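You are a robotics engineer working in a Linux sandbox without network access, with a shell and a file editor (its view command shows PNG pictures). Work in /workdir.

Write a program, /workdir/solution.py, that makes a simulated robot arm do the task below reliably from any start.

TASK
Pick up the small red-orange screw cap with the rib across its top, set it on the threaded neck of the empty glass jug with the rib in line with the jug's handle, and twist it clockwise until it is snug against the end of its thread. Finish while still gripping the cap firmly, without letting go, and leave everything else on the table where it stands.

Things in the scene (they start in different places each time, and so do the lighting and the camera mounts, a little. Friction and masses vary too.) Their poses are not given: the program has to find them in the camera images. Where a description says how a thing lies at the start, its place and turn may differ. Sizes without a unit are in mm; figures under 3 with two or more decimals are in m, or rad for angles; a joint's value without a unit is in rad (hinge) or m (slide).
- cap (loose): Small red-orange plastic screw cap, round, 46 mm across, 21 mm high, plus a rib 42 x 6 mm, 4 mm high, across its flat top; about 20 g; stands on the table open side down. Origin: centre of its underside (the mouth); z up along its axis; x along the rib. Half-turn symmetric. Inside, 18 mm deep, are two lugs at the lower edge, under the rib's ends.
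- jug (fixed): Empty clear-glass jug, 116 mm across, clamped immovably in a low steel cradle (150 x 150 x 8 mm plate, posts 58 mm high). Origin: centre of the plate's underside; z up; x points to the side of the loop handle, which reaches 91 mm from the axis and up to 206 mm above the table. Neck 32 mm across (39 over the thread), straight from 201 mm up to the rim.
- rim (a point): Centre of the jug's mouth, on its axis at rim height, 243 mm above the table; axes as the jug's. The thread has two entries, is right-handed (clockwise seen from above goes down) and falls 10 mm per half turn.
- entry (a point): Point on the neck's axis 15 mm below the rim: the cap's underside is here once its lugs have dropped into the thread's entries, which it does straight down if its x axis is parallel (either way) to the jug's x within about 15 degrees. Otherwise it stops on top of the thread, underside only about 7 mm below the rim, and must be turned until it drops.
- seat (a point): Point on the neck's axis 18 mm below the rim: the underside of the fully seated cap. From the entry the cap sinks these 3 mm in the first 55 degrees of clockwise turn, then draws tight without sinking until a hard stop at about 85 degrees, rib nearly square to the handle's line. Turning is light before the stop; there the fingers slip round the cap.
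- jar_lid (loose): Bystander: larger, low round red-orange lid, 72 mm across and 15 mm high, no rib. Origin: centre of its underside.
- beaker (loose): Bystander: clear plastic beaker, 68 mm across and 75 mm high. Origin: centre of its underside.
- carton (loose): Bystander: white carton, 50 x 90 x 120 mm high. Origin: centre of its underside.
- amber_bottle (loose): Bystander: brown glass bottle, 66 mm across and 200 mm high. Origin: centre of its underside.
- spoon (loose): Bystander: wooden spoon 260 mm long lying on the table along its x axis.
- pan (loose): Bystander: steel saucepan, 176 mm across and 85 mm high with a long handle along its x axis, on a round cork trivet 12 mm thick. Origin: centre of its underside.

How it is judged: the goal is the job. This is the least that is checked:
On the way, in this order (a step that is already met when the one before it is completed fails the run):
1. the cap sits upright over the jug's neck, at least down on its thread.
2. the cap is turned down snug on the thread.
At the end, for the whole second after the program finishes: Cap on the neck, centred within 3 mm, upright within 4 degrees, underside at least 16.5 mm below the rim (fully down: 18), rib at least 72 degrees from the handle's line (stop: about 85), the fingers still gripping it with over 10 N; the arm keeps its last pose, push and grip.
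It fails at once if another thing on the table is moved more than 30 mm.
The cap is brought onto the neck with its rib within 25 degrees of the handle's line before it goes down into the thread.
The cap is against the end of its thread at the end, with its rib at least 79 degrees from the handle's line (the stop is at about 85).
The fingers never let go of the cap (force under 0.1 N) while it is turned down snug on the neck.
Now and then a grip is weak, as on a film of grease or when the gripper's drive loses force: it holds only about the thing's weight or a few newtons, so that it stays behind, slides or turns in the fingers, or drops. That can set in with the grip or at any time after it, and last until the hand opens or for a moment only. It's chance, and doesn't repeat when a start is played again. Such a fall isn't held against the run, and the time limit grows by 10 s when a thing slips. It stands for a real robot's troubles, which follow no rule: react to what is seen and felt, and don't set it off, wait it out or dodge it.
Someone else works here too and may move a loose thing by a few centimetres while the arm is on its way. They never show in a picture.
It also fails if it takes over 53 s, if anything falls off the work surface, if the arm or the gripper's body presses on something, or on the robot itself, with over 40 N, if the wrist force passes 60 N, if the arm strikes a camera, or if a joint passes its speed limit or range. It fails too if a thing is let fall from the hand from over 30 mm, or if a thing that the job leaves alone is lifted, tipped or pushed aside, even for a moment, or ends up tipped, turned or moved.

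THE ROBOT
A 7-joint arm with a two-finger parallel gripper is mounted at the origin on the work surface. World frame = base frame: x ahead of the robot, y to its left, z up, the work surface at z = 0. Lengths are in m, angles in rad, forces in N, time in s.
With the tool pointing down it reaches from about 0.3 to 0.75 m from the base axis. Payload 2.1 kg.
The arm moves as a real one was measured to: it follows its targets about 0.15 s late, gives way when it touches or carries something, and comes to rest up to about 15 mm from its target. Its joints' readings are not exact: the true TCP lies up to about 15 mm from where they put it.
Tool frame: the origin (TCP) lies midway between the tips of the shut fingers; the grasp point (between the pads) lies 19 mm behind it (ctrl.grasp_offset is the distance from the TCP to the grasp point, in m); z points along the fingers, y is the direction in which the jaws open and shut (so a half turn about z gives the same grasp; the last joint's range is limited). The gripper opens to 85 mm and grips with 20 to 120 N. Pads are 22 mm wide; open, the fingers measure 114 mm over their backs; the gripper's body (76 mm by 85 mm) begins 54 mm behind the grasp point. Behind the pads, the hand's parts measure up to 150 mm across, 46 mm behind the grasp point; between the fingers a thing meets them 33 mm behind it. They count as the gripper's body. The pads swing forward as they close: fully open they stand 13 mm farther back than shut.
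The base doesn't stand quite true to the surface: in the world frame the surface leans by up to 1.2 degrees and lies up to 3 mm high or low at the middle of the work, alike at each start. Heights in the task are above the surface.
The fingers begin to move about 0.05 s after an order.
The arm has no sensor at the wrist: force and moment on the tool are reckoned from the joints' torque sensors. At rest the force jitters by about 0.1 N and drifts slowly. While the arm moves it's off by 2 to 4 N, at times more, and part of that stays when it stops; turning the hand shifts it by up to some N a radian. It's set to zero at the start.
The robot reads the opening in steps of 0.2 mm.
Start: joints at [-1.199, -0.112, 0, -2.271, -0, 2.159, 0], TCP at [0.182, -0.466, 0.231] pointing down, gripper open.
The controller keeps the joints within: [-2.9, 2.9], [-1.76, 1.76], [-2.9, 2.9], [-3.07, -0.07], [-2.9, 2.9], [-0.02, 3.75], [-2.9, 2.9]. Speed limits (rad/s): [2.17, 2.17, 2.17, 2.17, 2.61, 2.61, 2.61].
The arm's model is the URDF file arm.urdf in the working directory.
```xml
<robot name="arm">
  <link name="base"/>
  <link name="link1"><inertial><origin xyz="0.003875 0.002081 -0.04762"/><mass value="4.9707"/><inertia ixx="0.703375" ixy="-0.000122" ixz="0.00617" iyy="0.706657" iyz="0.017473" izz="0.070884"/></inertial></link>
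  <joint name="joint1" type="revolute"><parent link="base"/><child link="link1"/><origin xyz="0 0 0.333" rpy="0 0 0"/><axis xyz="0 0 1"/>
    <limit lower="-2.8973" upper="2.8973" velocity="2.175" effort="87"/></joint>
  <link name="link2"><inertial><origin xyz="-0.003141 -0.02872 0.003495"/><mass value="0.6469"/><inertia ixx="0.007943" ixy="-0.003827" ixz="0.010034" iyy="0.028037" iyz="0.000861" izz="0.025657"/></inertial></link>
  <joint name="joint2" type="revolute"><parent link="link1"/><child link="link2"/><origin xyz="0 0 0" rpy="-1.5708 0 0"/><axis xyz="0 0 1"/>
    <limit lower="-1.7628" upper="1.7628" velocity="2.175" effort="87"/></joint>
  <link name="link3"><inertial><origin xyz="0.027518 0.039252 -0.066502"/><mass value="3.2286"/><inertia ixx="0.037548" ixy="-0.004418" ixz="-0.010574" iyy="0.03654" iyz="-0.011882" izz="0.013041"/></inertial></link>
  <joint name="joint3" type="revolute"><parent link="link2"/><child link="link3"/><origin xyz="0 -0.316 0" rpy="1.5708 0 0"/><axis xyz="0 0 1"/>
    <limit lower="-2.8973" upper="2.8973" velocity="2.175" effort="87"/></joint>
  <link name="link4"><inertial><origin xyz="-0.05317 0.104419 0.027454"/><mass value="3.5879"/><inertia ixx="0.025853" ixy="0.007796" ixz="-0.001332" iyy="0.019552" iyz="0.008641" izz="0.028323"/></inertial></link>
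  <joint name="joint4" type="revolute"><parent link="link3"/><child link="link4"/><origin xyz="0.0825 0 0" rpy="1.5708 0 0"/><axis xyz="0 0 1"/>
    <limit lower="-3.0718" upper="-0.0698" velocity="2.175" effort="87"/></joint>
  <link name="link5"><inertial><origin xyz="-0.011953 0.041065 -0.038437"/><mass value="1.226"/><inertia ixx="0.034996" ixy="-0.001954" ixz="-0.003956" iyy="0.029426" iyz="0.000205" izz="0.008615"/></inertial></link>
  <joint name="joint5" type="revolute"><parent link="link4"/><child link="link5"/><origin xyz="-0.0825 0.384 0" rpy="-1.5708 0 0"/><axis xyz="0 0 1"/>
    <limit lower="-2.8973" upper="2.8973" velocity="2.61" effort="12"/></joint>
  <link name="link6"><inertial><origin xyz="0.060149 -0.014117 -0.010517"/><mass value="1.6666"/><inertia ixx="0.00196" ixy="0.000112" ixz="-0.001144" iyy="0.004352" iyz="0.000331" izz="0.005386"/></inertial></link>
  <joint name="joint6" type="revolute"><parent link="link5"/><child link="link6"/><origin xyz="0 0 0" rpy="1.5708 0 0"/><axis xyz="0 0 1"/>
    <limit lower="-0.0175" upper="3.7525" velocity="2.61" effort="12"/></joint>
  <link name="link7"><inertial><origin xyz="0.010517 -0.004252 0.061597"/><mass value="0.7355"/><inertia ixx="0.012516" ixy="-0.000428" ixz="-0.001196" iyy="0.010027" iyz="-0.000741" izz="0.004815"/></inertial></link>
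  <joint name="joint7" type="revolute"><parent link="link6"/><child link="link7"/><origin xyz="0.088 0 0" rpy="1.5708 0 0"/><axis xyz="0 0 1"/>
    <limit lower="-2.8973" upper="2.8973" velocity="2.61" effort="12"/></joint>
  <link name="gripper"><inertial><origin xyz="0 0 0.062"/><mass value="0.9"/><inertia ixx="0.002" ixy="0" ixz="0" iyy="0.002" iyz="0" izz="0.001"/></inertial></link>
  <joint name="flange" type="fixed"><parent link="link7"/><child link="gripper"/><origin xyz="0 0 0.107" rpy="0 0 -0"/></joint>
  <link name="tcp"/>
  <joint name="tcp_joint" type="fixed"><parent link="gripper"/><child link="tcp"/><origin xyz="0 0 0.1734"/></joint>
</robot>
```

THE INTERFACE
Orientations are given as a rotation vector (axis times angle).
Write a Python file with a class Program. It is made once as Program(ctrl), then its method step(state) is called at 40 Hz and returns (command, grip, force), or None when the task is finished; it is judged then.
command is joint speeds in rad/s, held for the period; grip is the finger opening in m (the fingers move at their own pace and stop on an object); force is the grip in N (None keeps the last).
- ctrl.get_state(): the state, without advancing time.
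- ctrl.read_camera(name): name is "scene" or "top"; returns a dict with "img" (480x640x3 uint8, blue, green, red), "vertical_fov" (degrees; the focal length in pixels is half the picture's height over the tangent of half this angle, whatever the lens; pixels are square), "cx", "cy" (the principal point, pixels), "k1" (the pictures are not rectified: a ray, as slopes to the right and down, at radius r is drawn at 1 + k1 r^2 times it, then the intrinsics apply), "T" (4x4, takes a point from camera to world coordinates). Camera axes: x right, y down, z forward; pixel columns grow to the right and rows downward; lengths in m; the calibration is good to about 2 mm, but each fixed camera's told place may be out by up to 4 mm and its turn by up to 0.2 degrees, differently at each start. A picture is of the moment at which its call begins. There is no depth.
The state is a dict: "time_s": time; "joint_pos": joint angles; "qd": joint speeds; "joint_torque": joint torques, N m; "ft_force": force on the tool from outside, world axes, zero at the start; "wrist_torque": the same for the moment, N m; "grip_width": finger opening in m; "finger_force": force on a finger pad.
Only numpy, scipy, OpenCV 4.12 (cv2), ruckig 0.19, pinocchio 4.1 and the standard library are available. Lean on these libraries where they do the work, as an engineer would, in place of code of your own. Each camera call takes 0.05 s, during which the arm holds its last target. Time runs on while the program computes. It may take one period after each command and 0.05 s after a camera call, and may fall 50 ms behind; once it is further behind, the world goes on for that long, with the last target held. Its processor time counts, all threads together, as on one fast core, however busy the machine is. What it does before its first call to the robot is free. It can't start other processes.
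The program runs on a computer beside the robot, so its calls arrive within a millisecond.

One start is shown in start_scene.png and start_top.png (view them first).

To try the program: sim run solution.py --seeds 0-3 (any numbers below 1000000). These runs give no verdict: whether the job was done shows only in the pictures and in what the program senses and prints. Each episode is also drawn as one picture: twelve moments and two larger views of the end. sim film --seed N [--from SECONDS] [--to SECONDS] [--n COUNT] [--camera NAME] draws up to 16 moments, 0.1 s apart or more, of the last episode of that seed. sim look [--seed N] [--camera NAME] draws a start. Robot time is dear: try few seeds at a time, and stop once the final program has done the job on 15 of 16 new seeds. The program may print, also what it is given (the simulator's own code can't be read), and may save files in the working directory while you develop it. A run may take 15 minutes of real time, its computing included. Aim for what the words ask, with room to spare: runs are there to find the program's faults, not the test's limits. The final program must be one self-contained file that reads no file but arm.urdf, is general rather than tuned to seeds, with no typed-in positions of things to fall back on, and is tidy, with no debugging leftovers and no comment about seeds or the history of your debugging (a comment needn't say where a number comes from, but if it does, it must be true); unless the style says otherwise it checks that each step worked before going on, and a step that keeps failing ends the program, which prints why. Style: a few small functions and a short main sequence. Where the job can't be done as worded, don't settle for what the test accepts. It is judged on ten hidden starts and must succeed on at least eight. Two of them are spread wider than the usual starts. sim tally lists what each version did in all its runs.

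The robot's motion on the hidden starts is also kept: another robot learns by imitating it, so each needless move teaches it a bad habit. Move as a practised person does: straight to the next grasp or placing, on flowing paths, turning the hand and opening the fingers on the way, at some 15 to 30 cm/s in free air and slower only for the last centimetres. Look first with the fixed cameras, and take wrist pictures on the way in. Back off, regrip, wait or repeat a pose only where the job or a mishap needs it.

View /workdir/start_scene.png

View /workdir/start_top.png

```bash
cd /workdir; ls -la; sim --help; sim run --help; sim look --help; sim film --help; nproc; python3 -V
```

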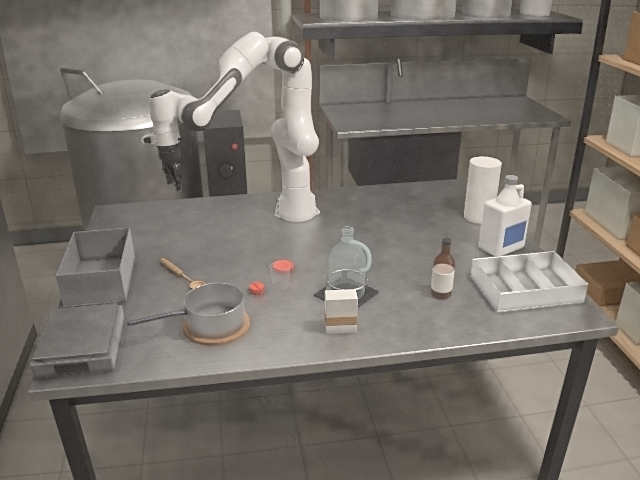

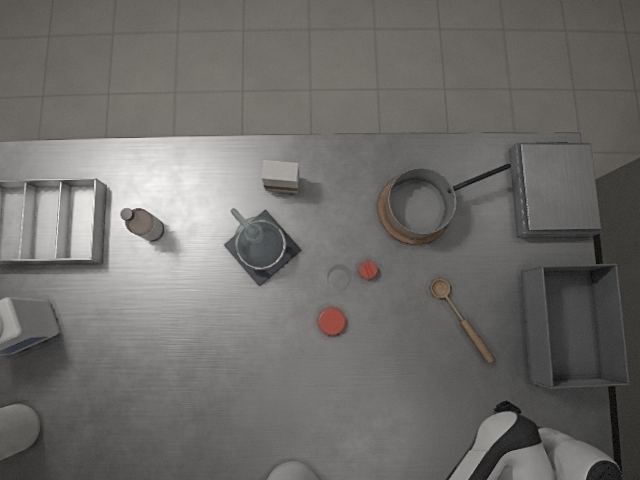

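```text
total 744
drwxr-xr-x  3 agent agent   4096 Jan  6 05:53 .
drwxr-xr-x 23 root  root    4096 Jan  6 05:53 ..
-rw-r--r--  1 agent agent   3563 Jan  1  1970 arm.urdf
drwxr-xr-x  2 agent agent   4096 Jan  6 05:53 pics
-rw-r--r--  1 agent agent 387484 Jan  1  1970 start_scene.png
-rw-r--r--  1 agent agent 352650 Jan  1  1970 start_top.png
usage: sim [-h] {run,look,film,tally} ...

positional arguments:
  {run,look,film,tally}

options:
  -h, --help            show this help message and exit
usage: sim run [-h] [--seeds SEEDS] [--film] program

positional arguments:
  program

options:
  -h, --help     show this help message and exit
  --seeds SEEDS
  --film
usage: sim look [-h] [--seed SEED] [--camera CAMERA]

options:
  -h, --help       show this help message and exit
  --seed SEED
  --camera CAMERA
usage: sim film [-h] [--seed SEED] [--from START] [--to STOP] [--n N]
                [--camera CAMERA]

options:
  -h, --help       show this help message and exit
  --seed SEED
  --from START
  --to STOP
  --n N
  --camera CAMERA
4
Python 3.13.15
```

```bash
cd /workdir; mkdir -p dev data; cat > dev/cap.py <<'E'
import numpy as np, pickle, time, os
class Program:
    def __init__(s, ctrl):
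        s.c=ctrl
    def step(s, st):
        d={n:[s.c.read_camera(n) for _ in range(3)] for n in ("scene","top")}
        d['st']=st
        print(st, s.c.grasp_offset, [a for a in dir(s.c) if not a.startswith('_')])
        for n in ("scene","top"): print({k:v for k,v in d[n][0].items() if k!='img'})
        pickle.dump(d,open('/workdir/data/c_%d.pkl'%time.time_ns(),'wb'))
        return None
E
time sim run dev/cap.py --seeds 0-1; ls data pics; sim tally
```

```text
seed 0: ran (1.6 s)
  peaks (forces smoothed over 0.04 s; joint_speed as a share of its limit): {'wrist_N': 0.07, 'joint_speed': 0.0}
  printed:
    {'time_s': 0.0, 'joint_pos': array([-1.19901229e+00, -1.07995811e-01,  5.29517813e-06, -2.27021597e+00,
           -8.61795456e-08,  2.15926712e+00,  2.32793139e-05]), 'qd': array([-9.19542262e-04, -1.55444344e-04, -7.01805554e-04, -3.18589376e-05,
            4.52804021e-05,  1.74802025e-03,  3.81833412e-04]), 'joint_torque': array([ 1.69734903e-01, -2.71387489e+01,  8.76391136e-02,  2.27985071e+01,
            5.75123488e-01,  2.54341292e+00, -1.19679016e-02]), 'ft_force': array([0., 0., 0.]), 'wrist_torque': array([-0.00296131, -0.00191549, -0.00445429]), 'finger_force': 0.0, 'grip_width': 0.08547} 0.0187 ['MotionError', 'get_state', 'grasp_offset', 'read_camera']
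    {'vertical_fov': 42.94644657951636, 'cx': 309.5541229517638, 'cy': 244.56035071759635, 'k1': -0.10578152744929595, 'T': array([[ 1.42297017e-01,  4.80253736e-01, -8.65510201e-01,
             2.25103702e+00],
           [ 9.89823520e-01, -6.99059828e-02,  1.23945766e-01,
            -2.96258554e-01],
           [-9.78923911e-04, -8.74339466e-01, -4.85313856e-01,
             1.08268319e+00],
           [ 0.00000000e+00,  0.00000000e+00,  0.00000000e+00,
             1.00000000e+00]])}
    {'vertical_fov': 53.23989072806231, 'cx': 312.8770948475219, 'cy': 243.30343854542397, 'k1': -0.06038673312749292, 'T': array([[ 0.01244707, -0.99115292,  0.13213989,  0.44275856],
           [-0.99989936, -0.01323728, -0.00510337, -0.04896576],
           [ 0.00680739, -0.13206307, -0.99121794,  1.30207951],
           [ 0.        ,  0.        ,  0.        ,  1.        ]])}
seed 1: ran (1.6 s)
  peaks (forces smoothed over 0.04 s; joint_speed as a share of its limit): {'wrist_N': 0.07, 'joint_speed': 0.0}
  printed:
    {'time_s': 0.0, 'joint_pos': array([-1.19899733e+00, -1.07982102e-01, -1.55656879e-05, -2.27023086e+00,
            4.13939436e-06,  2.15930669e+00, -6.28712421e-06]), 'qd': array([-0.00080228,  0.00014235,  0.00082805,  0.00066183,  0.00014594,
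            0.00113936,  0.00061156]), 'joint_torque': array([ 1.73037503e-01, -2.71141744e+01,  9.94529637e-02,  2.28277603e+01,
            5.97014126e-01,  2.55285125e+00, -1.23526719e-02]), 'ft_force': array([0., 0., 0.]), 'wrist_torque': array([ 0.00439554, -0.01005678,  0.0029754 ]), 'finger_force': 0.0, 'grip_width': 0.08547} 0.0187 ['MotionError', 'get_state', 'grasp_offset', 'read_camera']
    {'vertical_fov': 42.94644657951636, 'cx': 309.5541229517638, 'cy': 244.56035071759635, 'k1': -0.10578152744929595, 'T': array([[ 0.14526004,  0.49195136, -0.85841912,  2.23433381],
           [ 0.9890723 , -0.09431001,  0.11332081, -0.2760792 ],
           [-0.02520919, -0.86549956, -0.50027493,  1.08498274],
           [ 0.        ,  0.        ,  0.        ,  1.        ]])}
    {'vertical_fov': 53.23989072806231, 'cx': 312.8770948475219, 'cy': 243.30343854542397, 'k1': -0.06038673312749292, 'T': array([[ 0.01428045, -0.99055683,  0.13635698,  0.44451195],
           [-0.99931866, -0.0187805 , -0.03177269, -0.02915516],
           [ 0.0340335 , -0.13581035, -0.99015013,  1.28541443],
           [ 0.        ,  0.        ,  0.        ,  1.        ]])}
2 run
data:
c_1799214842057211956.pkl
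c_1799214842556854838.pkl

pics:
version 1, dev/cap.py: 2 runs, on seeds 0-1; peak wrist force 0 N, highest fall 0 mm, largest shift of a thing to be left alone 0 mm
The program as it stands hasn't run.

real	0m6.826s
user	0m0.040s
sys	0m0.011s
```

```bash
cd /workdir; sed -i '/print/d' dev/cap.py; sim run dev/cap.py --seeds 2-15 >/dev/null; i=0; for f in $(ls data/c_*.pkl); do mv $f data/s$i.pkl; i=$((i+1)); done; ls data pics
cat > dev/m.py <<'E'
import pickle,cv2,numpy as np
D=[pickle.load(open(f'data/s{i}.pkl','rb')) for i in range(16)]
for n,(y0,y1,x0,x1) in dict(top=(110,410,100,560),scene=(150,400,100,520)).items():
    ims=[d[n][0]['img'][y0:y1,x0:x1] for d in D]
    cv2.imwrite(f'dev/m_{n}.png',np.vstack([np.hstack(ims[i*4:i*4+4]) for i in range(4)]))
E
python3 dev/m.py
```

View /workdir/dev/m_top.png

View /workdir/dev/m_scene.png

```text
data:
s0.pkl
s1.pkl
s10.pkl
s11.pkl
s12.pkl
s13.pkl
s14.pkl
s15.pkl
s2.pkl
s3.pkl
s4.pkl
s5.pkl
s6.pkl
s7.pkl
s8.pkl
s9.pkl

pics:
```

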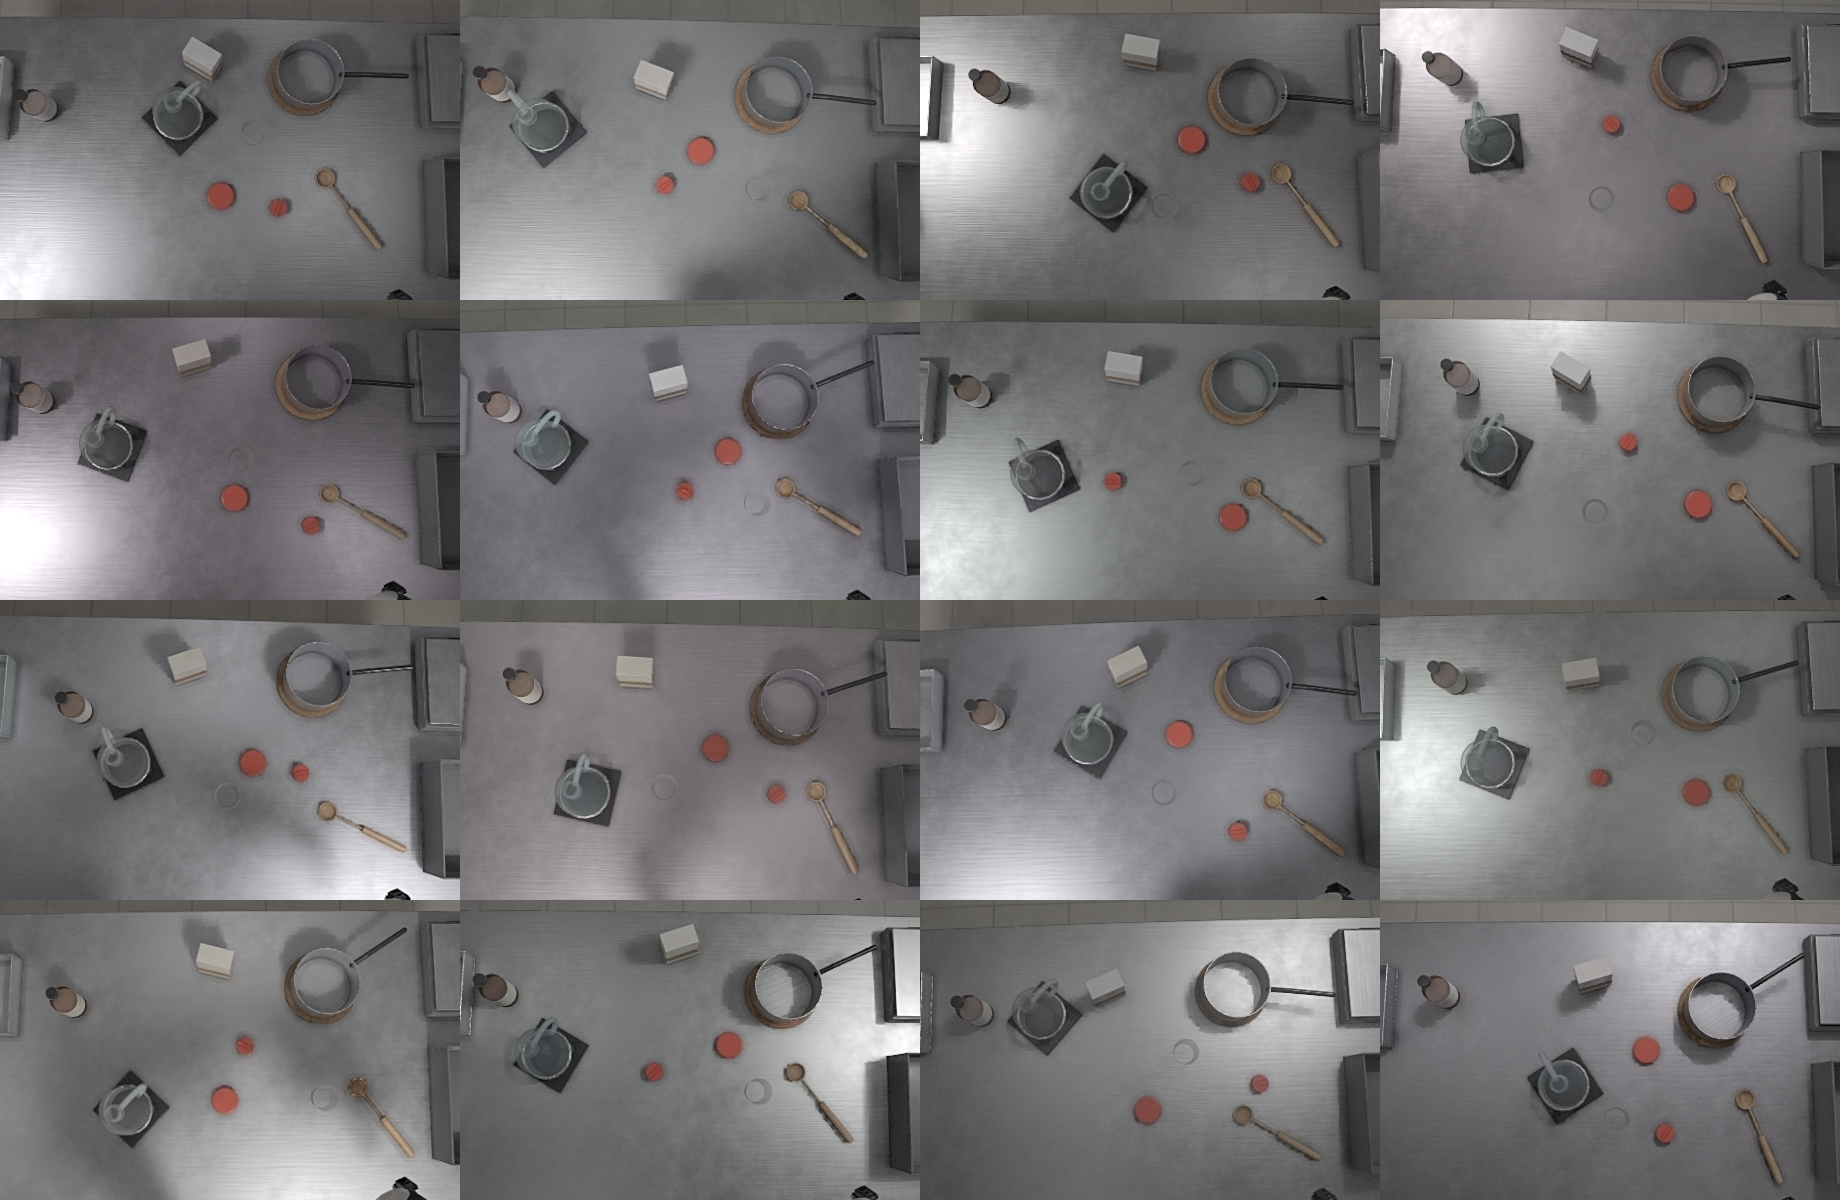

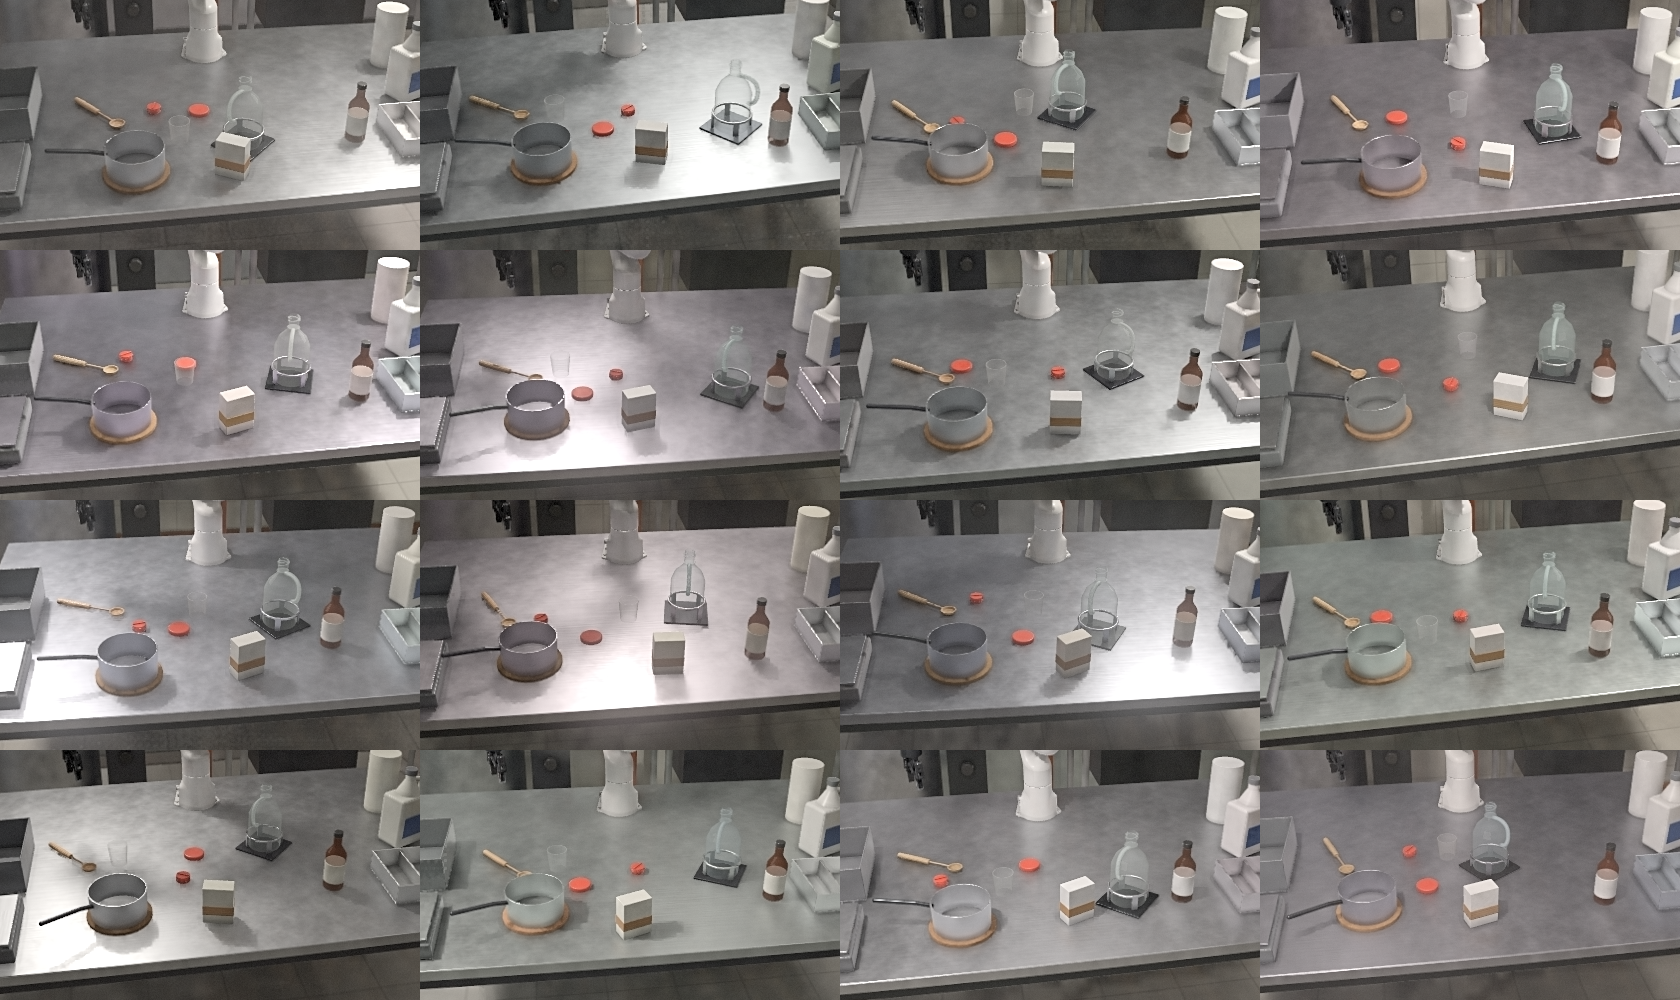

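```bash
cd /workdir; cat > dev/common.py <<'E'
import pickle,cv2,numpy as np
def load(n=16): return [pickle.load(open(f'/workdir/data/s{i}.pkl','rb')) for i in range(n)]
def proj(c,P):
    P=np.asarray(P,float); T=c['T']; p=(P-T[:3,3])@T[:3,:3]; xy=p[...,:2]/p[...,2:]
    f=240/np.tan(np.radians(c['vertical_fov'])/2)
    return xy*(1+c['k1']*(xy**2).sum(-1,keepdims=True))*f+[c['cx'],c['cy']]
def back(c,uv,z):
    f=240/np.tan(np.radians(c['vertical_fov'])/2); d=(np.asarray(uv,float)-[c['cx'],c['cy']])/f; xy=d.copy()
    for _ in range(8): xy=d/(1+c['k1']*(xy**2).sum())
    r=c['T'][:3,:3]@np.r_[xy,1]; o=c['T'][:3,3]; return o+r*(z-o[2])/r[2]
def crop(img,uv,h,s,interp=cv2.INTER_CUBIC):
    M=np.array([[s,0,h*s-uv[0]*s],[0,s,h*s-uv[1]*s]],float)
    return cv2.warpAffine(img,M,(2*h*s,2*h*s),flags=interp)
def grid(ims,n):
    ims=list(ims)
    while len(ims)%n: ims.append(np.zeros_like(ims[0]))
    return np.vstack([np.hstack(ims[i:i+n]) for i in range(0,len(ims),n)])
E
cat > dev/z.py <<'E'
from common import *
D=load()
J=[(280,228),(188,238),(290,302),(212,252),(212,256),(192,257),(221,285),(213,260),(226,273),(226,302),(270,250),(214,274),(230,319),(190,264),(224,225),(285,295)]
C=[(378,317),(305,294),(430,292),(331,234),(411,335),(324,300),(294,291),(348,252),(400,283),(416,304),(418,341),(319,287),(345,255),(294,281),(439,294),(385,343)]
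a=[];b=[];c=[];e=[]
for d,j,cc in zip(D,J,C):
    t=d['top'][0];s=d['scene'][0]; P=back(t,j,0.008); print(P.round(3),back(t,cc,0.02).round(3), t['T'][:3,3].round(3), s['T'][:3,3].round(3))
    a.append(crop(t['img'],proj(t,P+[0,0,.08]),50,4)); b.append(crop(s['img'],proj(s,P+[0,0,.11]),50,4)); c.append(crop(t['img'],cc,16,6,cv2.INTER_NEAREST))
    c.append(crop(s['img'],proj(s,back(t,cc,.02)),16,6,cv2.INTER_NEAREST))
cv2.imwrite('dev/a.png',grid(a,4));cv2.imwrite('dev/b.png',grid(b,4));cv2.imwrite('dev/c.png',grid(c,8))
print(np.std(D[0]['top'][0]['img'].astype(float)-D[0]['top'][1]['img']))
E
python3 dev/z.py
```

View /workdir/dev/a.png

View /workdir/dev/b.png

View /workdir/dev/c.png

```text
[0.656 0.035 0.008] [ 0.419 -0.231  0.02 ] [ 0.443 -0.049  1.302] [ 2.251 -0.296  1.083]
[0.628 0.266 0.008] [ 0.484 -0.051  0.02 ] [ 0.445 -0.029  1.285] [ 2.234 -0.276  1.085]
[0.45  0.034 0.008] [ 0.476 -0.335  0.02 ] [ 0.441 -0.057  1.285] [ 2.224 -0.272  1.079]
[0.562 0.217 0.008] [ 0.615 -0.109  0.02 ] [ 0.47  -0.06   1.318] [ 2.241 -0.272  1.08 ]
[0.575 0.211 0.008] [ 0.358 -0.329  0.02 ] [ 0.447 -0.049  1.317] [ 2.262 -0.276  1.08 ]
[0.604 0.266 0.008] [ 0.478 -0.092  0.02 ] [ 0.461 -0.058  1.31 ] [ 2.264 -0.281  1.072]
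[0.513 0.206 0.008] [0.5   0.007 0.02 ] [ 0.457 -0.055  1.301] [ 2.223 -0.277  1.087]
[0.568 0.234 0.008] [ 0.598 -0.131  0.02 ] [ 0.43  -0.049  1.294] [ 2.227 -0.292  1.059]
[0.527 0.182 0.008] [ 0.51  -0.293  0.02 ] [ 0.444 -0.034  1.318] [ 2.249 -0.258  1.078]
[0.472 0.161 0.008] [ 0.475 -0.341  0.02 ] [ 0.44  -0.045  1.283] [ 2.253 -0.27   1.088]
[0.604 0.093 0.008] [ 0.348 -0.295  0.02 ] [ 0.44  -0.055  1.306] [ 2.262 -0.285  1.061]
[0.524 0.229 0.008] [ 0.484 -0.057  0.02 ] [ 0.468 -0.039  1.313] [ 2.224 -0.266  1.061]
[0.383 0.191 0.008] [ 0.556 -0.123  0.02 ] [ 0.456 -0.048  1.319] [ 2.233 -0.282  1.092]
[0.54  0.287 0.008] [0.498 0.006 0.02 ] [ 0.453 -0.036  1.291] [ 2.264 -0.268  1.064]
[0.685 0.189 0.008] [ 0.48  -0.391  0.02 ] [ 0.472 -0.06   1.311] [ 2.233 -0.286  1.055]
[0.49  0.039 0.008] [ 0.366 -0.225  0.02 ] [ 0.473 -0.036  1.293] [ 2.226 -0.259  1.097]
2.380213797393446
```

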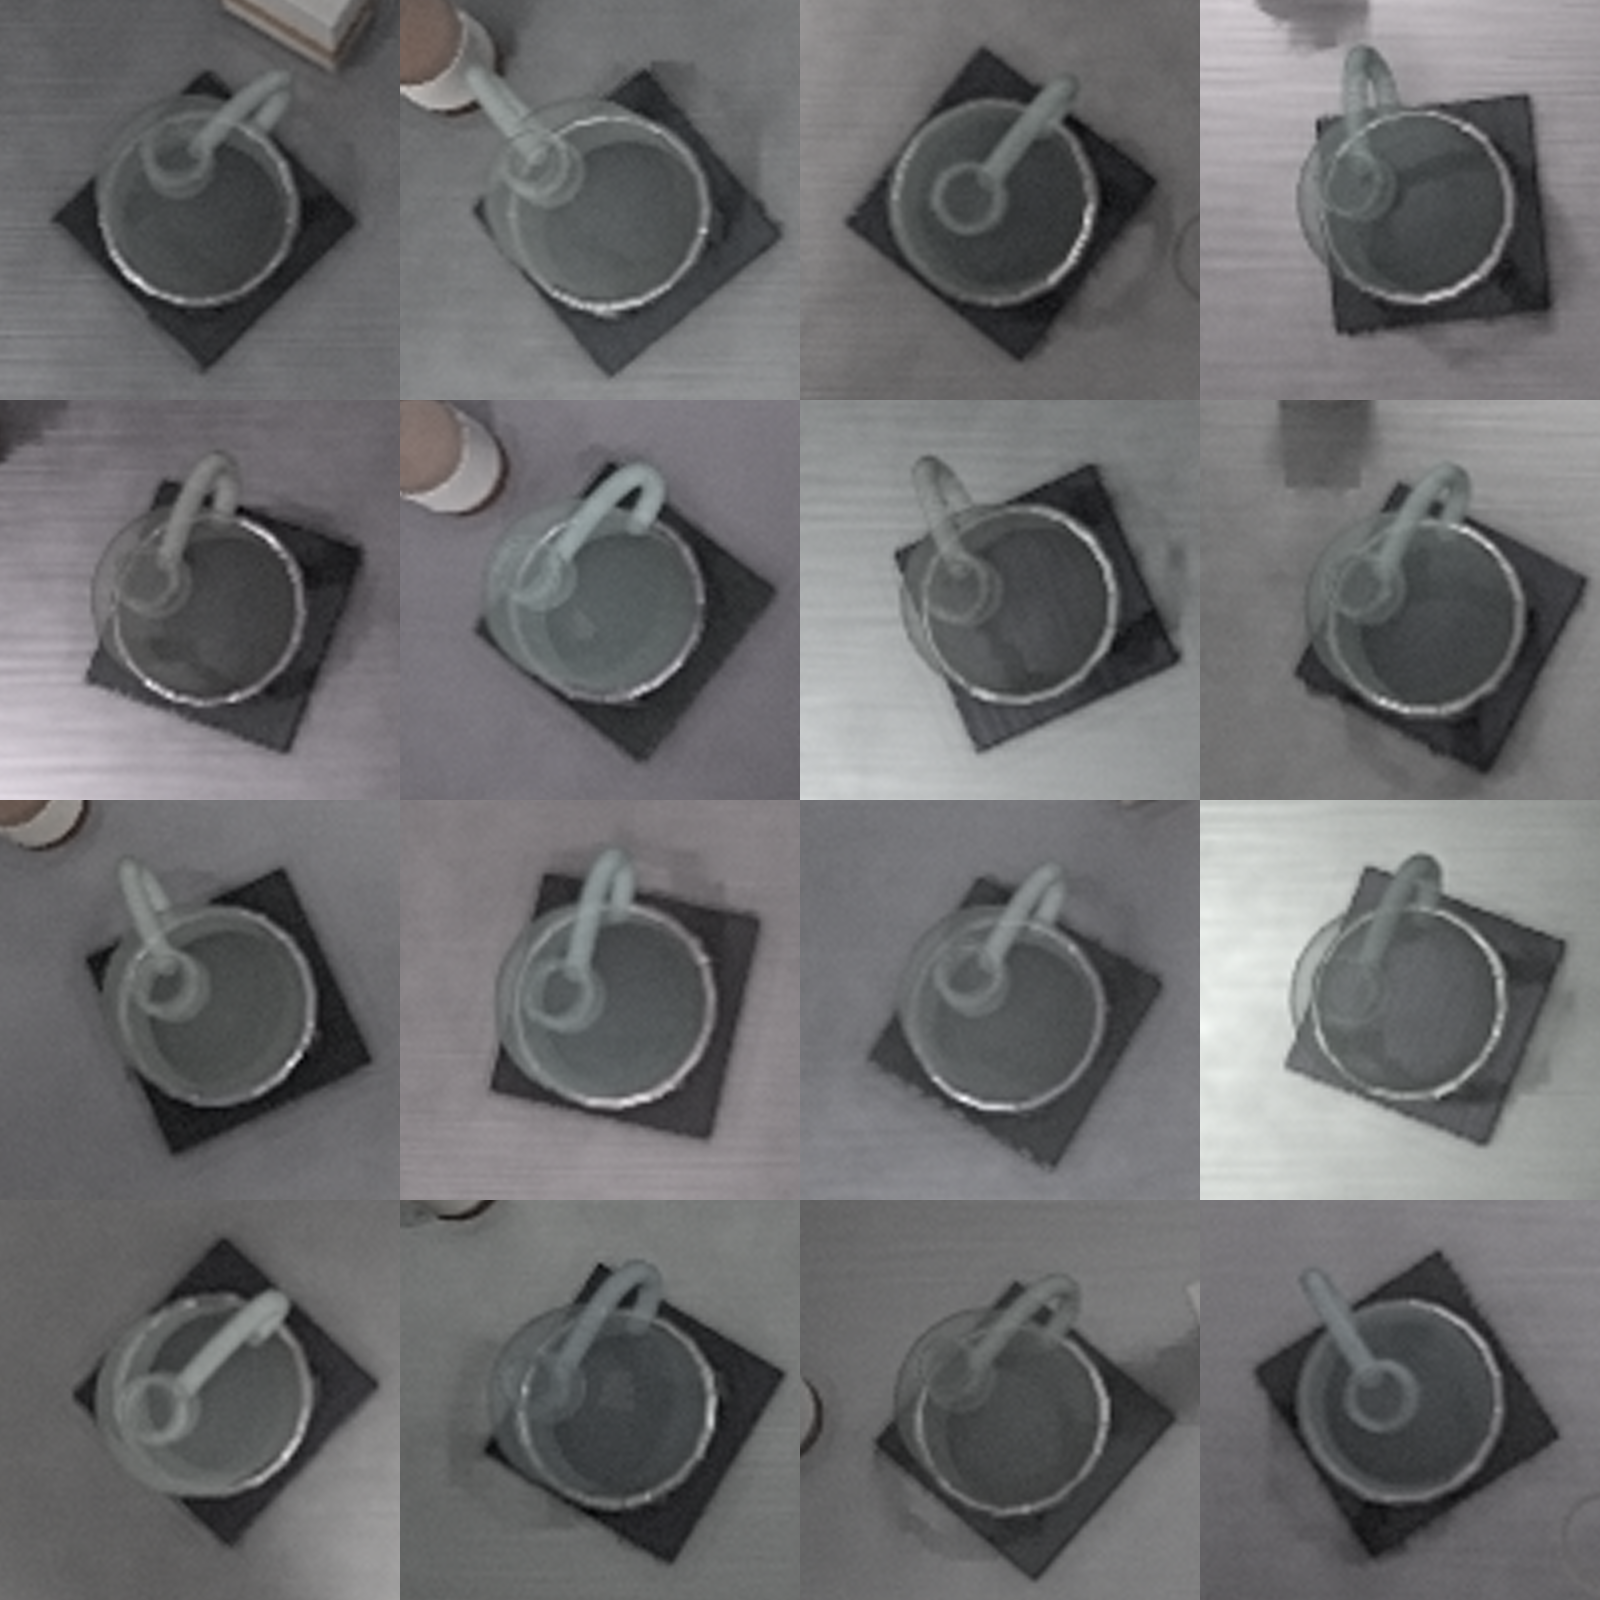

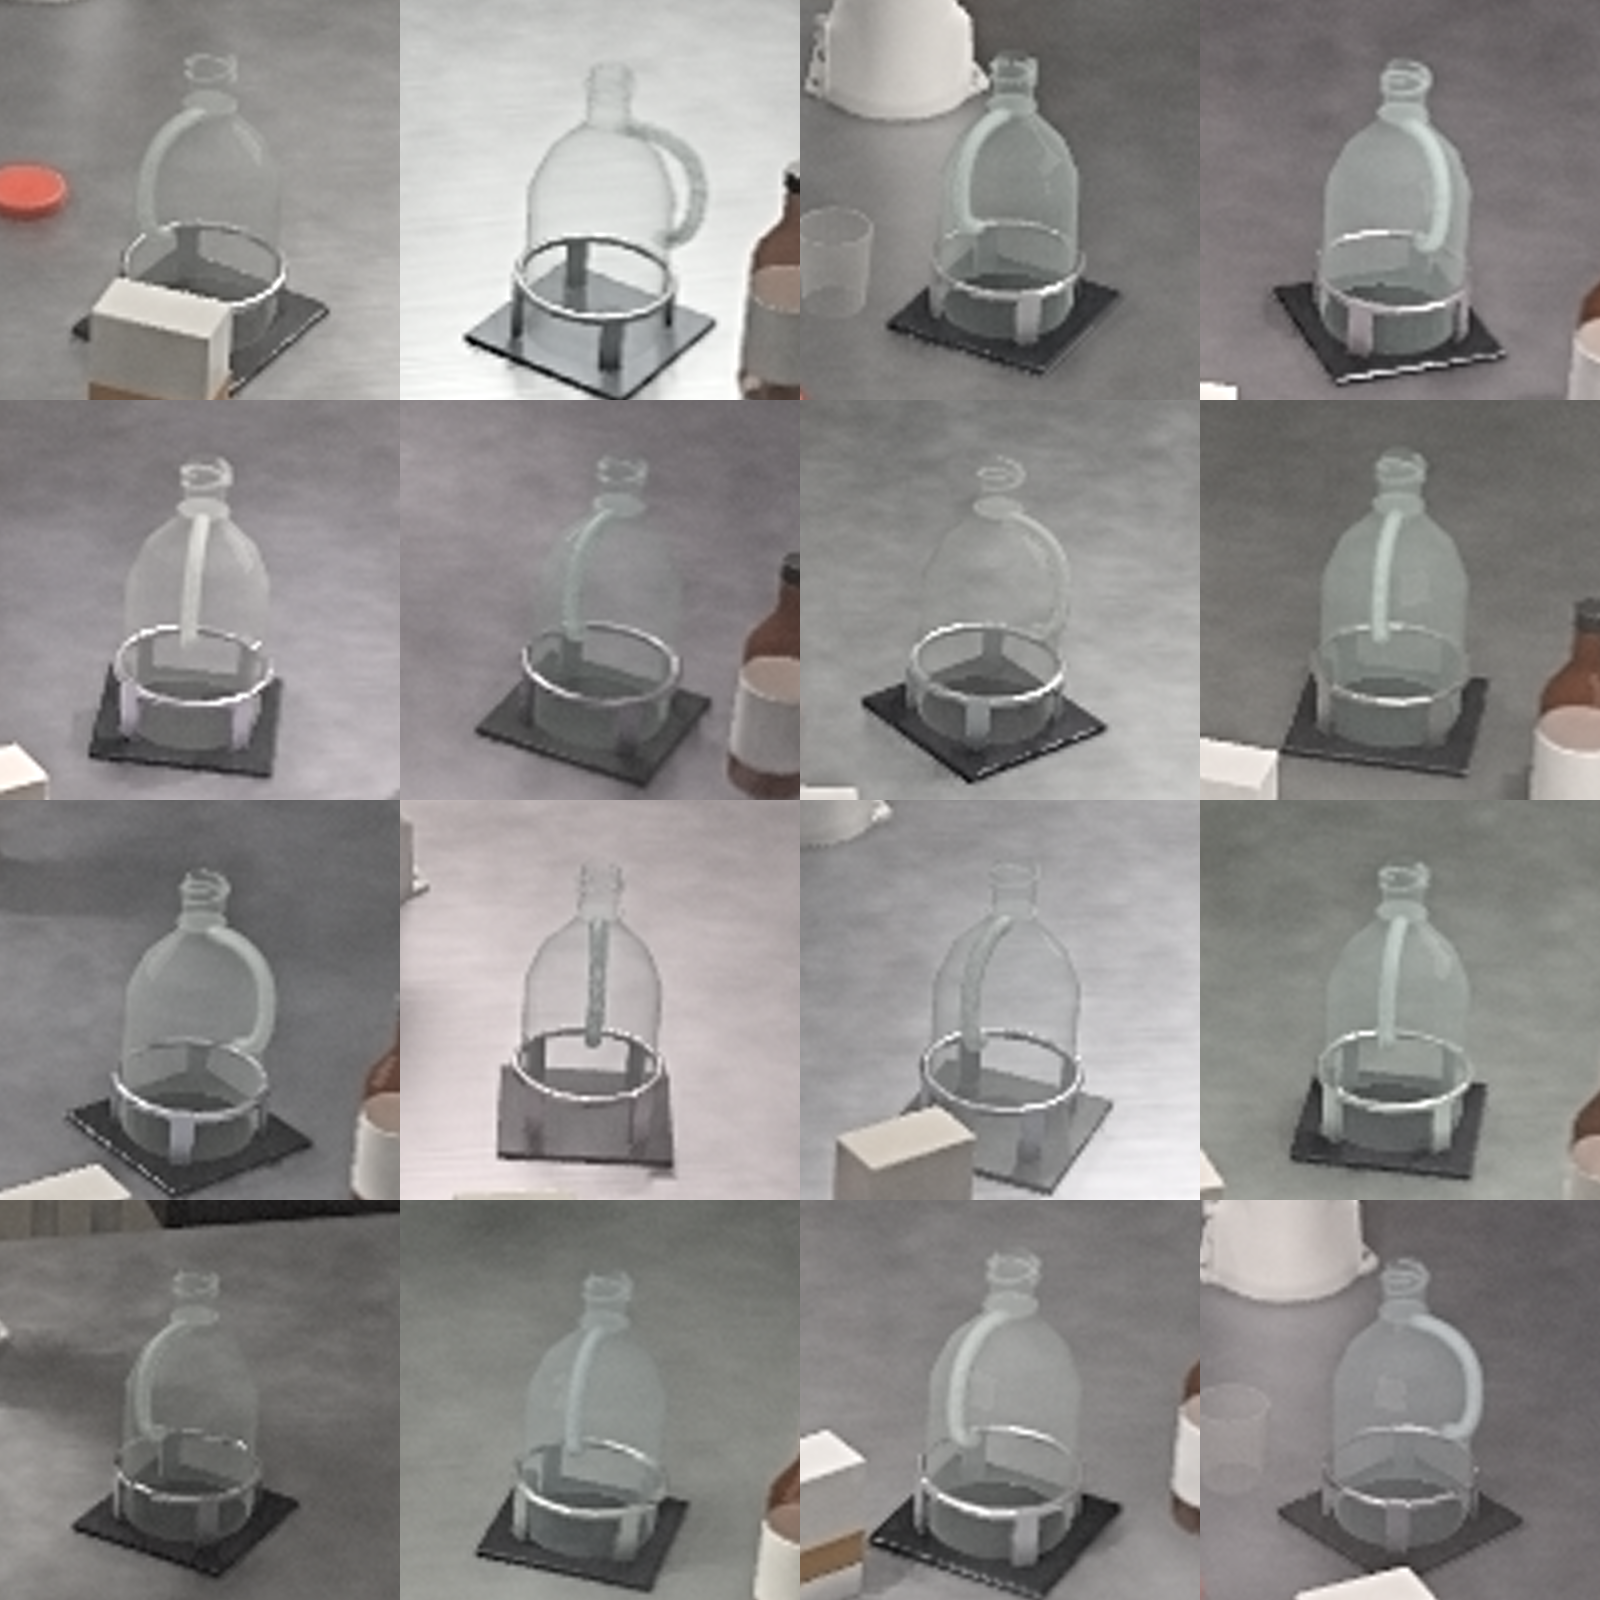

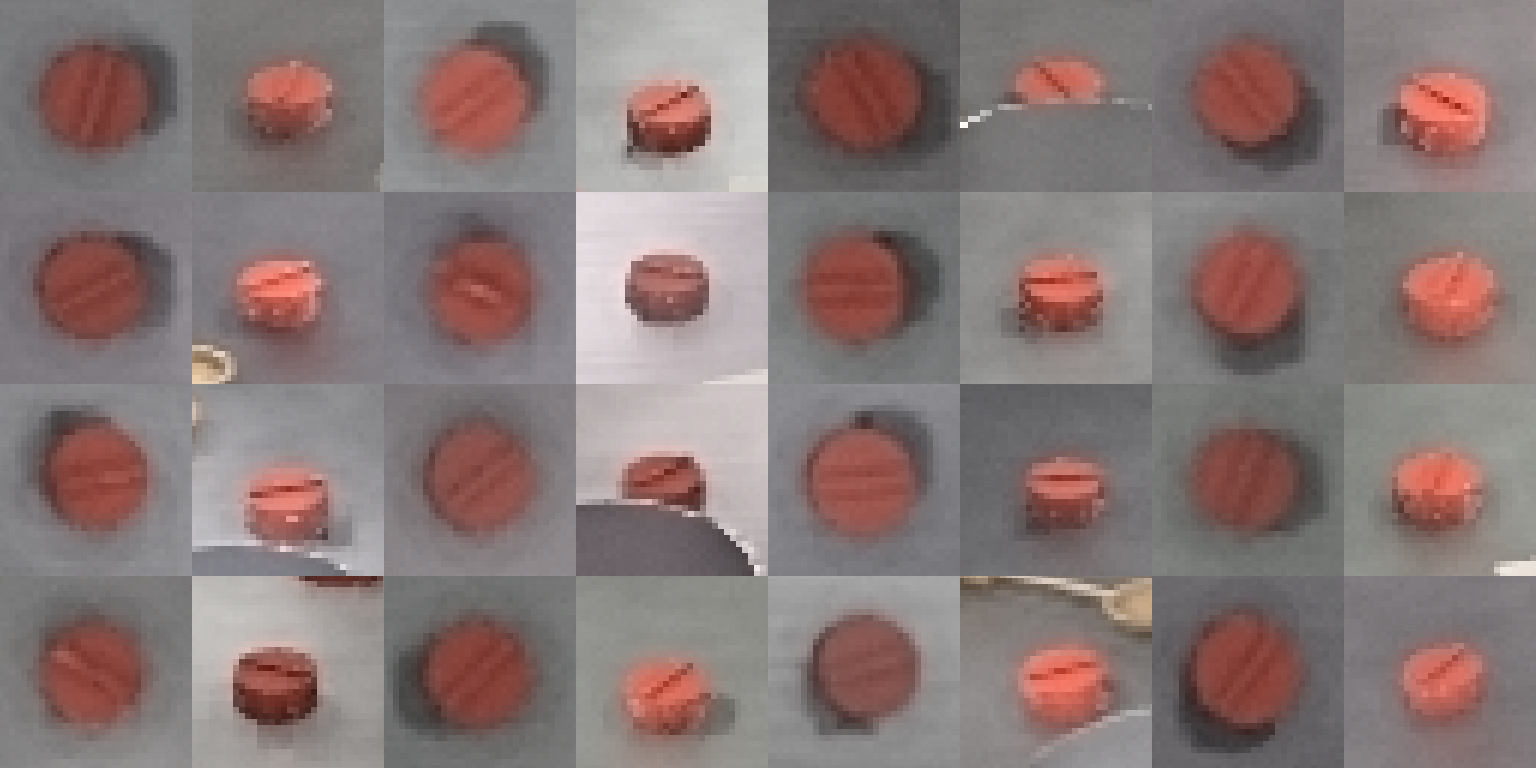

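```bash
cd /workdir; cat > dev/per.py <<'E'
import cv2, numpy as np
from scipy.optimize import minimize, least_squares
from scipy.spatial.transform import Rotation as Rot
cv2.setNumThreads(1)
SLOPE=np.array([0.,0.]); Z0=0.
def table_z(xy): return Z0+(np.asarray(xy)[...,:2]-[.5,0])@SLOPE
def upv():
    u=np.r_[-SLOPE,1]; return u/np.linalg.norm(u)
def frame(yaw):
    u=upv(); return Rot.from_rotvec(np.cross([0,0,1],u)).as_matrix()@Rot.from_euler('z',yaw).as_matrix()
def on_table(xy,h=0.):
    xy=np.asarray(xy,float)[...,:2]
    return np.concatenate([xy,table_z(xy)[...,None]],-1)+h*upv()
class View:
    def __init__(s,shots):
        c=shots[0]; s.img=np.mean([x['img'] for x in shots],0,dtype=np.float32)
        s.f=240/np.tan(np.radians(c['vertical_fov'])/2); s.c=np.array([c['cx'],c['cy']]); s.k=c['k1']; s.R=c['T'][:3,:3]; s.o=c['T'][:3,3]
        s.gray=np.log(cv2.cvtColor(s.img,cv2.COLOR_BGR2GRAY)+8)
    def project(s,P):
        p=(P-s.o)@s.R; xy=p[...,:2]/p[...,2:]
        return xy*(1+s.k*(xy**2).sum(-1,keepdims=True))*s.f+s.c
    def ray(s,uv):
        d=(uv-s.c)/s.f; xy=d
        for _ in range(6): xy=d/(1+s.k*xy@xy)
        r=s.R@np.r_[xy,1]; return r/np.linalg.norm(r)
    def hit(s,uv,h):
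        r=s.ray(uv); u=upv(); return s.o+r*((on_table([0,0],h)-s.o)@u)/(r@u)
from scipy.ndimage import map_coordinates
def sample(img,uv):
    return map_coordinates(img,[uv[...,1],uv[...,0]],order=1,mode='nearest')
RING_R,RING_H=.0615,.058
def coarse_jug(top):
    st=.003; g=np.stack(np.meshgrid(np.arange(.2,.9,st),np.arange(-.55,.55,st),indexing='ij'),-1)
    gray=cv2.GaussianBlur(top.gray,(0,0),.7)
    def rect(h): return cv2.remap(gray,top.project(on_table(g,h)).astype(np.float32),None,cv2.INTER_LINEAR,borderMode=cv2.BORDER_REPLICATE)
    X,Y=np.meshgrid(*[np.arange(-40,41)*st]*2,indexing='ij')
    im=rect(RING_H); ridge=np.clip(im-cv2.GaussianBlur(im,(0,0),2),-.12,.12)
    k=np.exp(-((np.hypot(X,Y)-RING_R)/.002)**2); ring=cv2.filter2D(ridge,-1,k/k.sum())
    im=rect(.008); gx,gy=[np.clip(a,-.12,.12) for a in np.gradient(im)]
    best=(-9,)
    for yaw in np.radians(np.arange(0,90,5)):
        c,s_=np.cos(yaw),np.sin(yaw); u,v=c*X+s_*Y,c*Y-s_*X
        ku=np.sign(u)*np.exp(-((abs(u)-.075)/.003)**2)*(abs(v)<.075); kv=np.sign(v)*np.exp(-((abs(v)-.075)/.003)**2)*(abs(u)<.075)
        sc=(cv2.filter2D(gx,-1,c*ku-s_*kv)+cv2.filter2D(gy,-1,s_*ku+c*kv))/(2*abs(ku).sum())
        tot=sc+ring; i=np.unravel_index(tot.argmax(),tot.shape)
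        if tot[i]>best[0]: best=(tot[i],np.r_[g[i],yaw],sc[i],ring[i],tot)
    return best
def cradle_score(v,pose,shift=(0,0),rr=RING_R,rh=RING_H,parts=False):
    R=frame(pose[2]); o=on_table(pose[:2])
    def px(P): return v.project(o+P@R.T)+shift
    def across(P,T):
        a=px(P); t=px(P+1e-3*T)-a; n=np.stack([t[:,1],-t[:,0]],-1); return a,-n/np.linalg.norm(n,axis=1,keepdims=True)
    t=np.linspace(-.07,.07,30); P=[];T=[]
    for n in np.array([[1,0,0],[0,1,0],[-1,0,0],[0,-1,0]]):
        d=np.cross([0,0,1],n); facing=(v.o-o)@R@n>.075
        P.append(.075*n+t[:,None]*d+[0,0,0 if facing else .008]); T.append(np.tile(d,(30,1)))
    a,n=across(np.vstack(P),np.vstack(T))
    e=np.tanh((sample(v.gray,a+.8*n)-sample(v.gray,a-.8*n))/.4).mean()
    th=np.linspace(0,2*np.pi,100,endpoint=False); c,s=np.cos(th),np.sin(th)
    a,n=across(np.c_[rr*c,rr*s,0*c+rh],np.c_[-s,c,0*c])
    r=np.tanh((sample(v.gray,a)-.5*(sample(v.gray,a+1.5*n)+sample(v.gray,a-1.5*n)))/.4).mean()
    return (e,r) if parts else e+r
def nm(f,x0,step):
    x0=np.array(x0,float); step=np.array(step,float)
    r=minimize(lambda d:-f(x0+d*step),0*x0,method='Nelder-Mead',options=dict(initial_simplex=np.vstack([0*x0,np.eye(len(x0))]),xatol=.02,fatol=1e-4))
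    return x0+r.x*step,-r.fun
E
cat > dev/t1.py <<'E'
from common import *
from per import *
import time
D=load(); A=[];B=[];res=[]
for d in D:
    top,sc=View(d['top']),View(d['scene']); t0=time.process_time()
    b=coarse_jug(top); t1=time.process_time()
    tot=b[4].copy(); i=np.unravel_index(tot.argmax(),tot.shape); tot[max(0,i[0]-10):i[0]+10,i[1]-10:i[1]+10]=0
    p,s=nm(lambda p:cradle_score(top,p[:3],rr=p[3],rh=p[4]),np.r_[b[1],RING_R,RING_H],[.002,.002,.03,.001,.003])
    S=[(cradle_score(sc,p[:3],(u,v)),u,v) for u in range(-5,6) for v in range(-6,7)]
    q,s2=nm(lambda q:cradle_score(sc,p[:3],q[:2],rr=q[2],rh=q[3]),np.r_[max(S)[1:],RING_R,RING_H],[.5,.5,.001,.002])
    print(np.round([b[0],b[2],b[3],tot.max(),t1-t0],3),p.round(4),round(s,2),q.round(4),np.round(cradle_score(sc,p[:3],q[:2],q[2],q[3],True),2))
    res.append((p,q))
pickle.dump(res,open('data/jug.pkl','wb'))
E
python3 dev/t1.py
```

```text
[0.208 0.11  0.098 0.049 0.241] [0.6582 0.0383 0.7958 0.0629 0.047 ] 1.22 [ 0.4257 -0.9237  0.0622  0.058 ] [0.43 0.4 ]
[0.195 0.102 0.094 0.046 0.224] [0.6263 0.2676 0.7268 0.0621 0.0548] 1.21 [-0.5449  2.7219  0.063   0.0589] [0.78 0.59]
[0.237 0.126 0.111 0.059 0.2  ] [0.4494 0.0397 0.9237 0.0619 0.0746] 1.45 [ 0.5962 -1.8453  0.0628  0.0552] [0.57 0.41]
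[0.174 0.097 0.076 0.041 0.242] [0.5603 0.2133 0.1303 0.062  0.0598] 1.4 [0.5263 1.1377 0.0624 0.0567] [0.62 0.4 ]
[0.198 0.108 0.09  0.059 0.313] [0.5721 0.2119 1.2262 0.0617 0.0584] 1.34 [-1.1154  0.1074  0.063   0.0566] [0.72 0.55]
[0.18  0.094 0.086 0.05  0.254] [0.6054 0.2702 0.9055 0.0624 0.053 ] 1.15 [ 0.0812 -1.0807  0.0622  0.0579] [0.67 0.53]
[0.208 0.119 0.089 0.043 0.234] [0.5126 0.1999 0.4435 0.0617 0.0592] 1.43 [-0.1833 -0.7066  0.0625  0.0572] [0.82 0.56]
[0.204 0.112 0.091 0.051 0.238] [0.5609 0.2238 1.1324 0.0619 0.0583] 1.3 [ 1.6611 -0.5494  0.0629  0.0558] [0.62 0.36]
[0.208 0.106 0.102 0.038 0.231] [0.5262 0.1777 0.4629 0.0634 0.0448] 1.34 [-0.3576  2.7979  0.0624  0.0564] [0.65 0.48]
[0.196 0.096 0.1   0.044 0.234] [0.4708 0.1581 1.3698 0.0625 0.0507] 1.25 [-1.5845 -0.1127  0.0628  0.0583] [0.8 0.6]
[0.187 0.097 0.09  0.044 0.269] [0.6001 0.0932 1.0049 0.0624 0.0518] 1.07 [1.5664 1.1484 0.0623 0.0576] [0.47 0.52]
[0.183 0.11  0.073 0.051 0.283] [0.5244 0.229  1.1841 0.0616 0.0622] 1.35 [-1.1523  0.2846  0.0624  0.0559] [0.71 0.5 ]
[0.196 0.104 0.092 0.047 0.271] [0.3846 0.1899 0.8123 0.0631 0.0479] 1.09 [-2.6357  0.2187  0.063   0.0564] [0.75 0.37]
[0.205 0.115 0.09  0.053 0.202] [0.5386 0.2865 1.0592 0.0624 0.0508] 1.33 [-1.2507  2.7639  0.0629  0.0561] [0.75 0.39]
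[0.206 0.117 0.089 0.055 0.248] [0.6784 0.189  0.8436 0.0621 0.0537] 1.28 [1.2596 0.7131 0.0625 0.0558] [0.71 0.43]
[0.243 0.134 0.109 0.067 0.242] [0.4898 0.0401 0.5832 0.0624 0.0673] 1.5 [ 0.1609 -0.245   0.0622  0.0557] [0.5  0.33]
```

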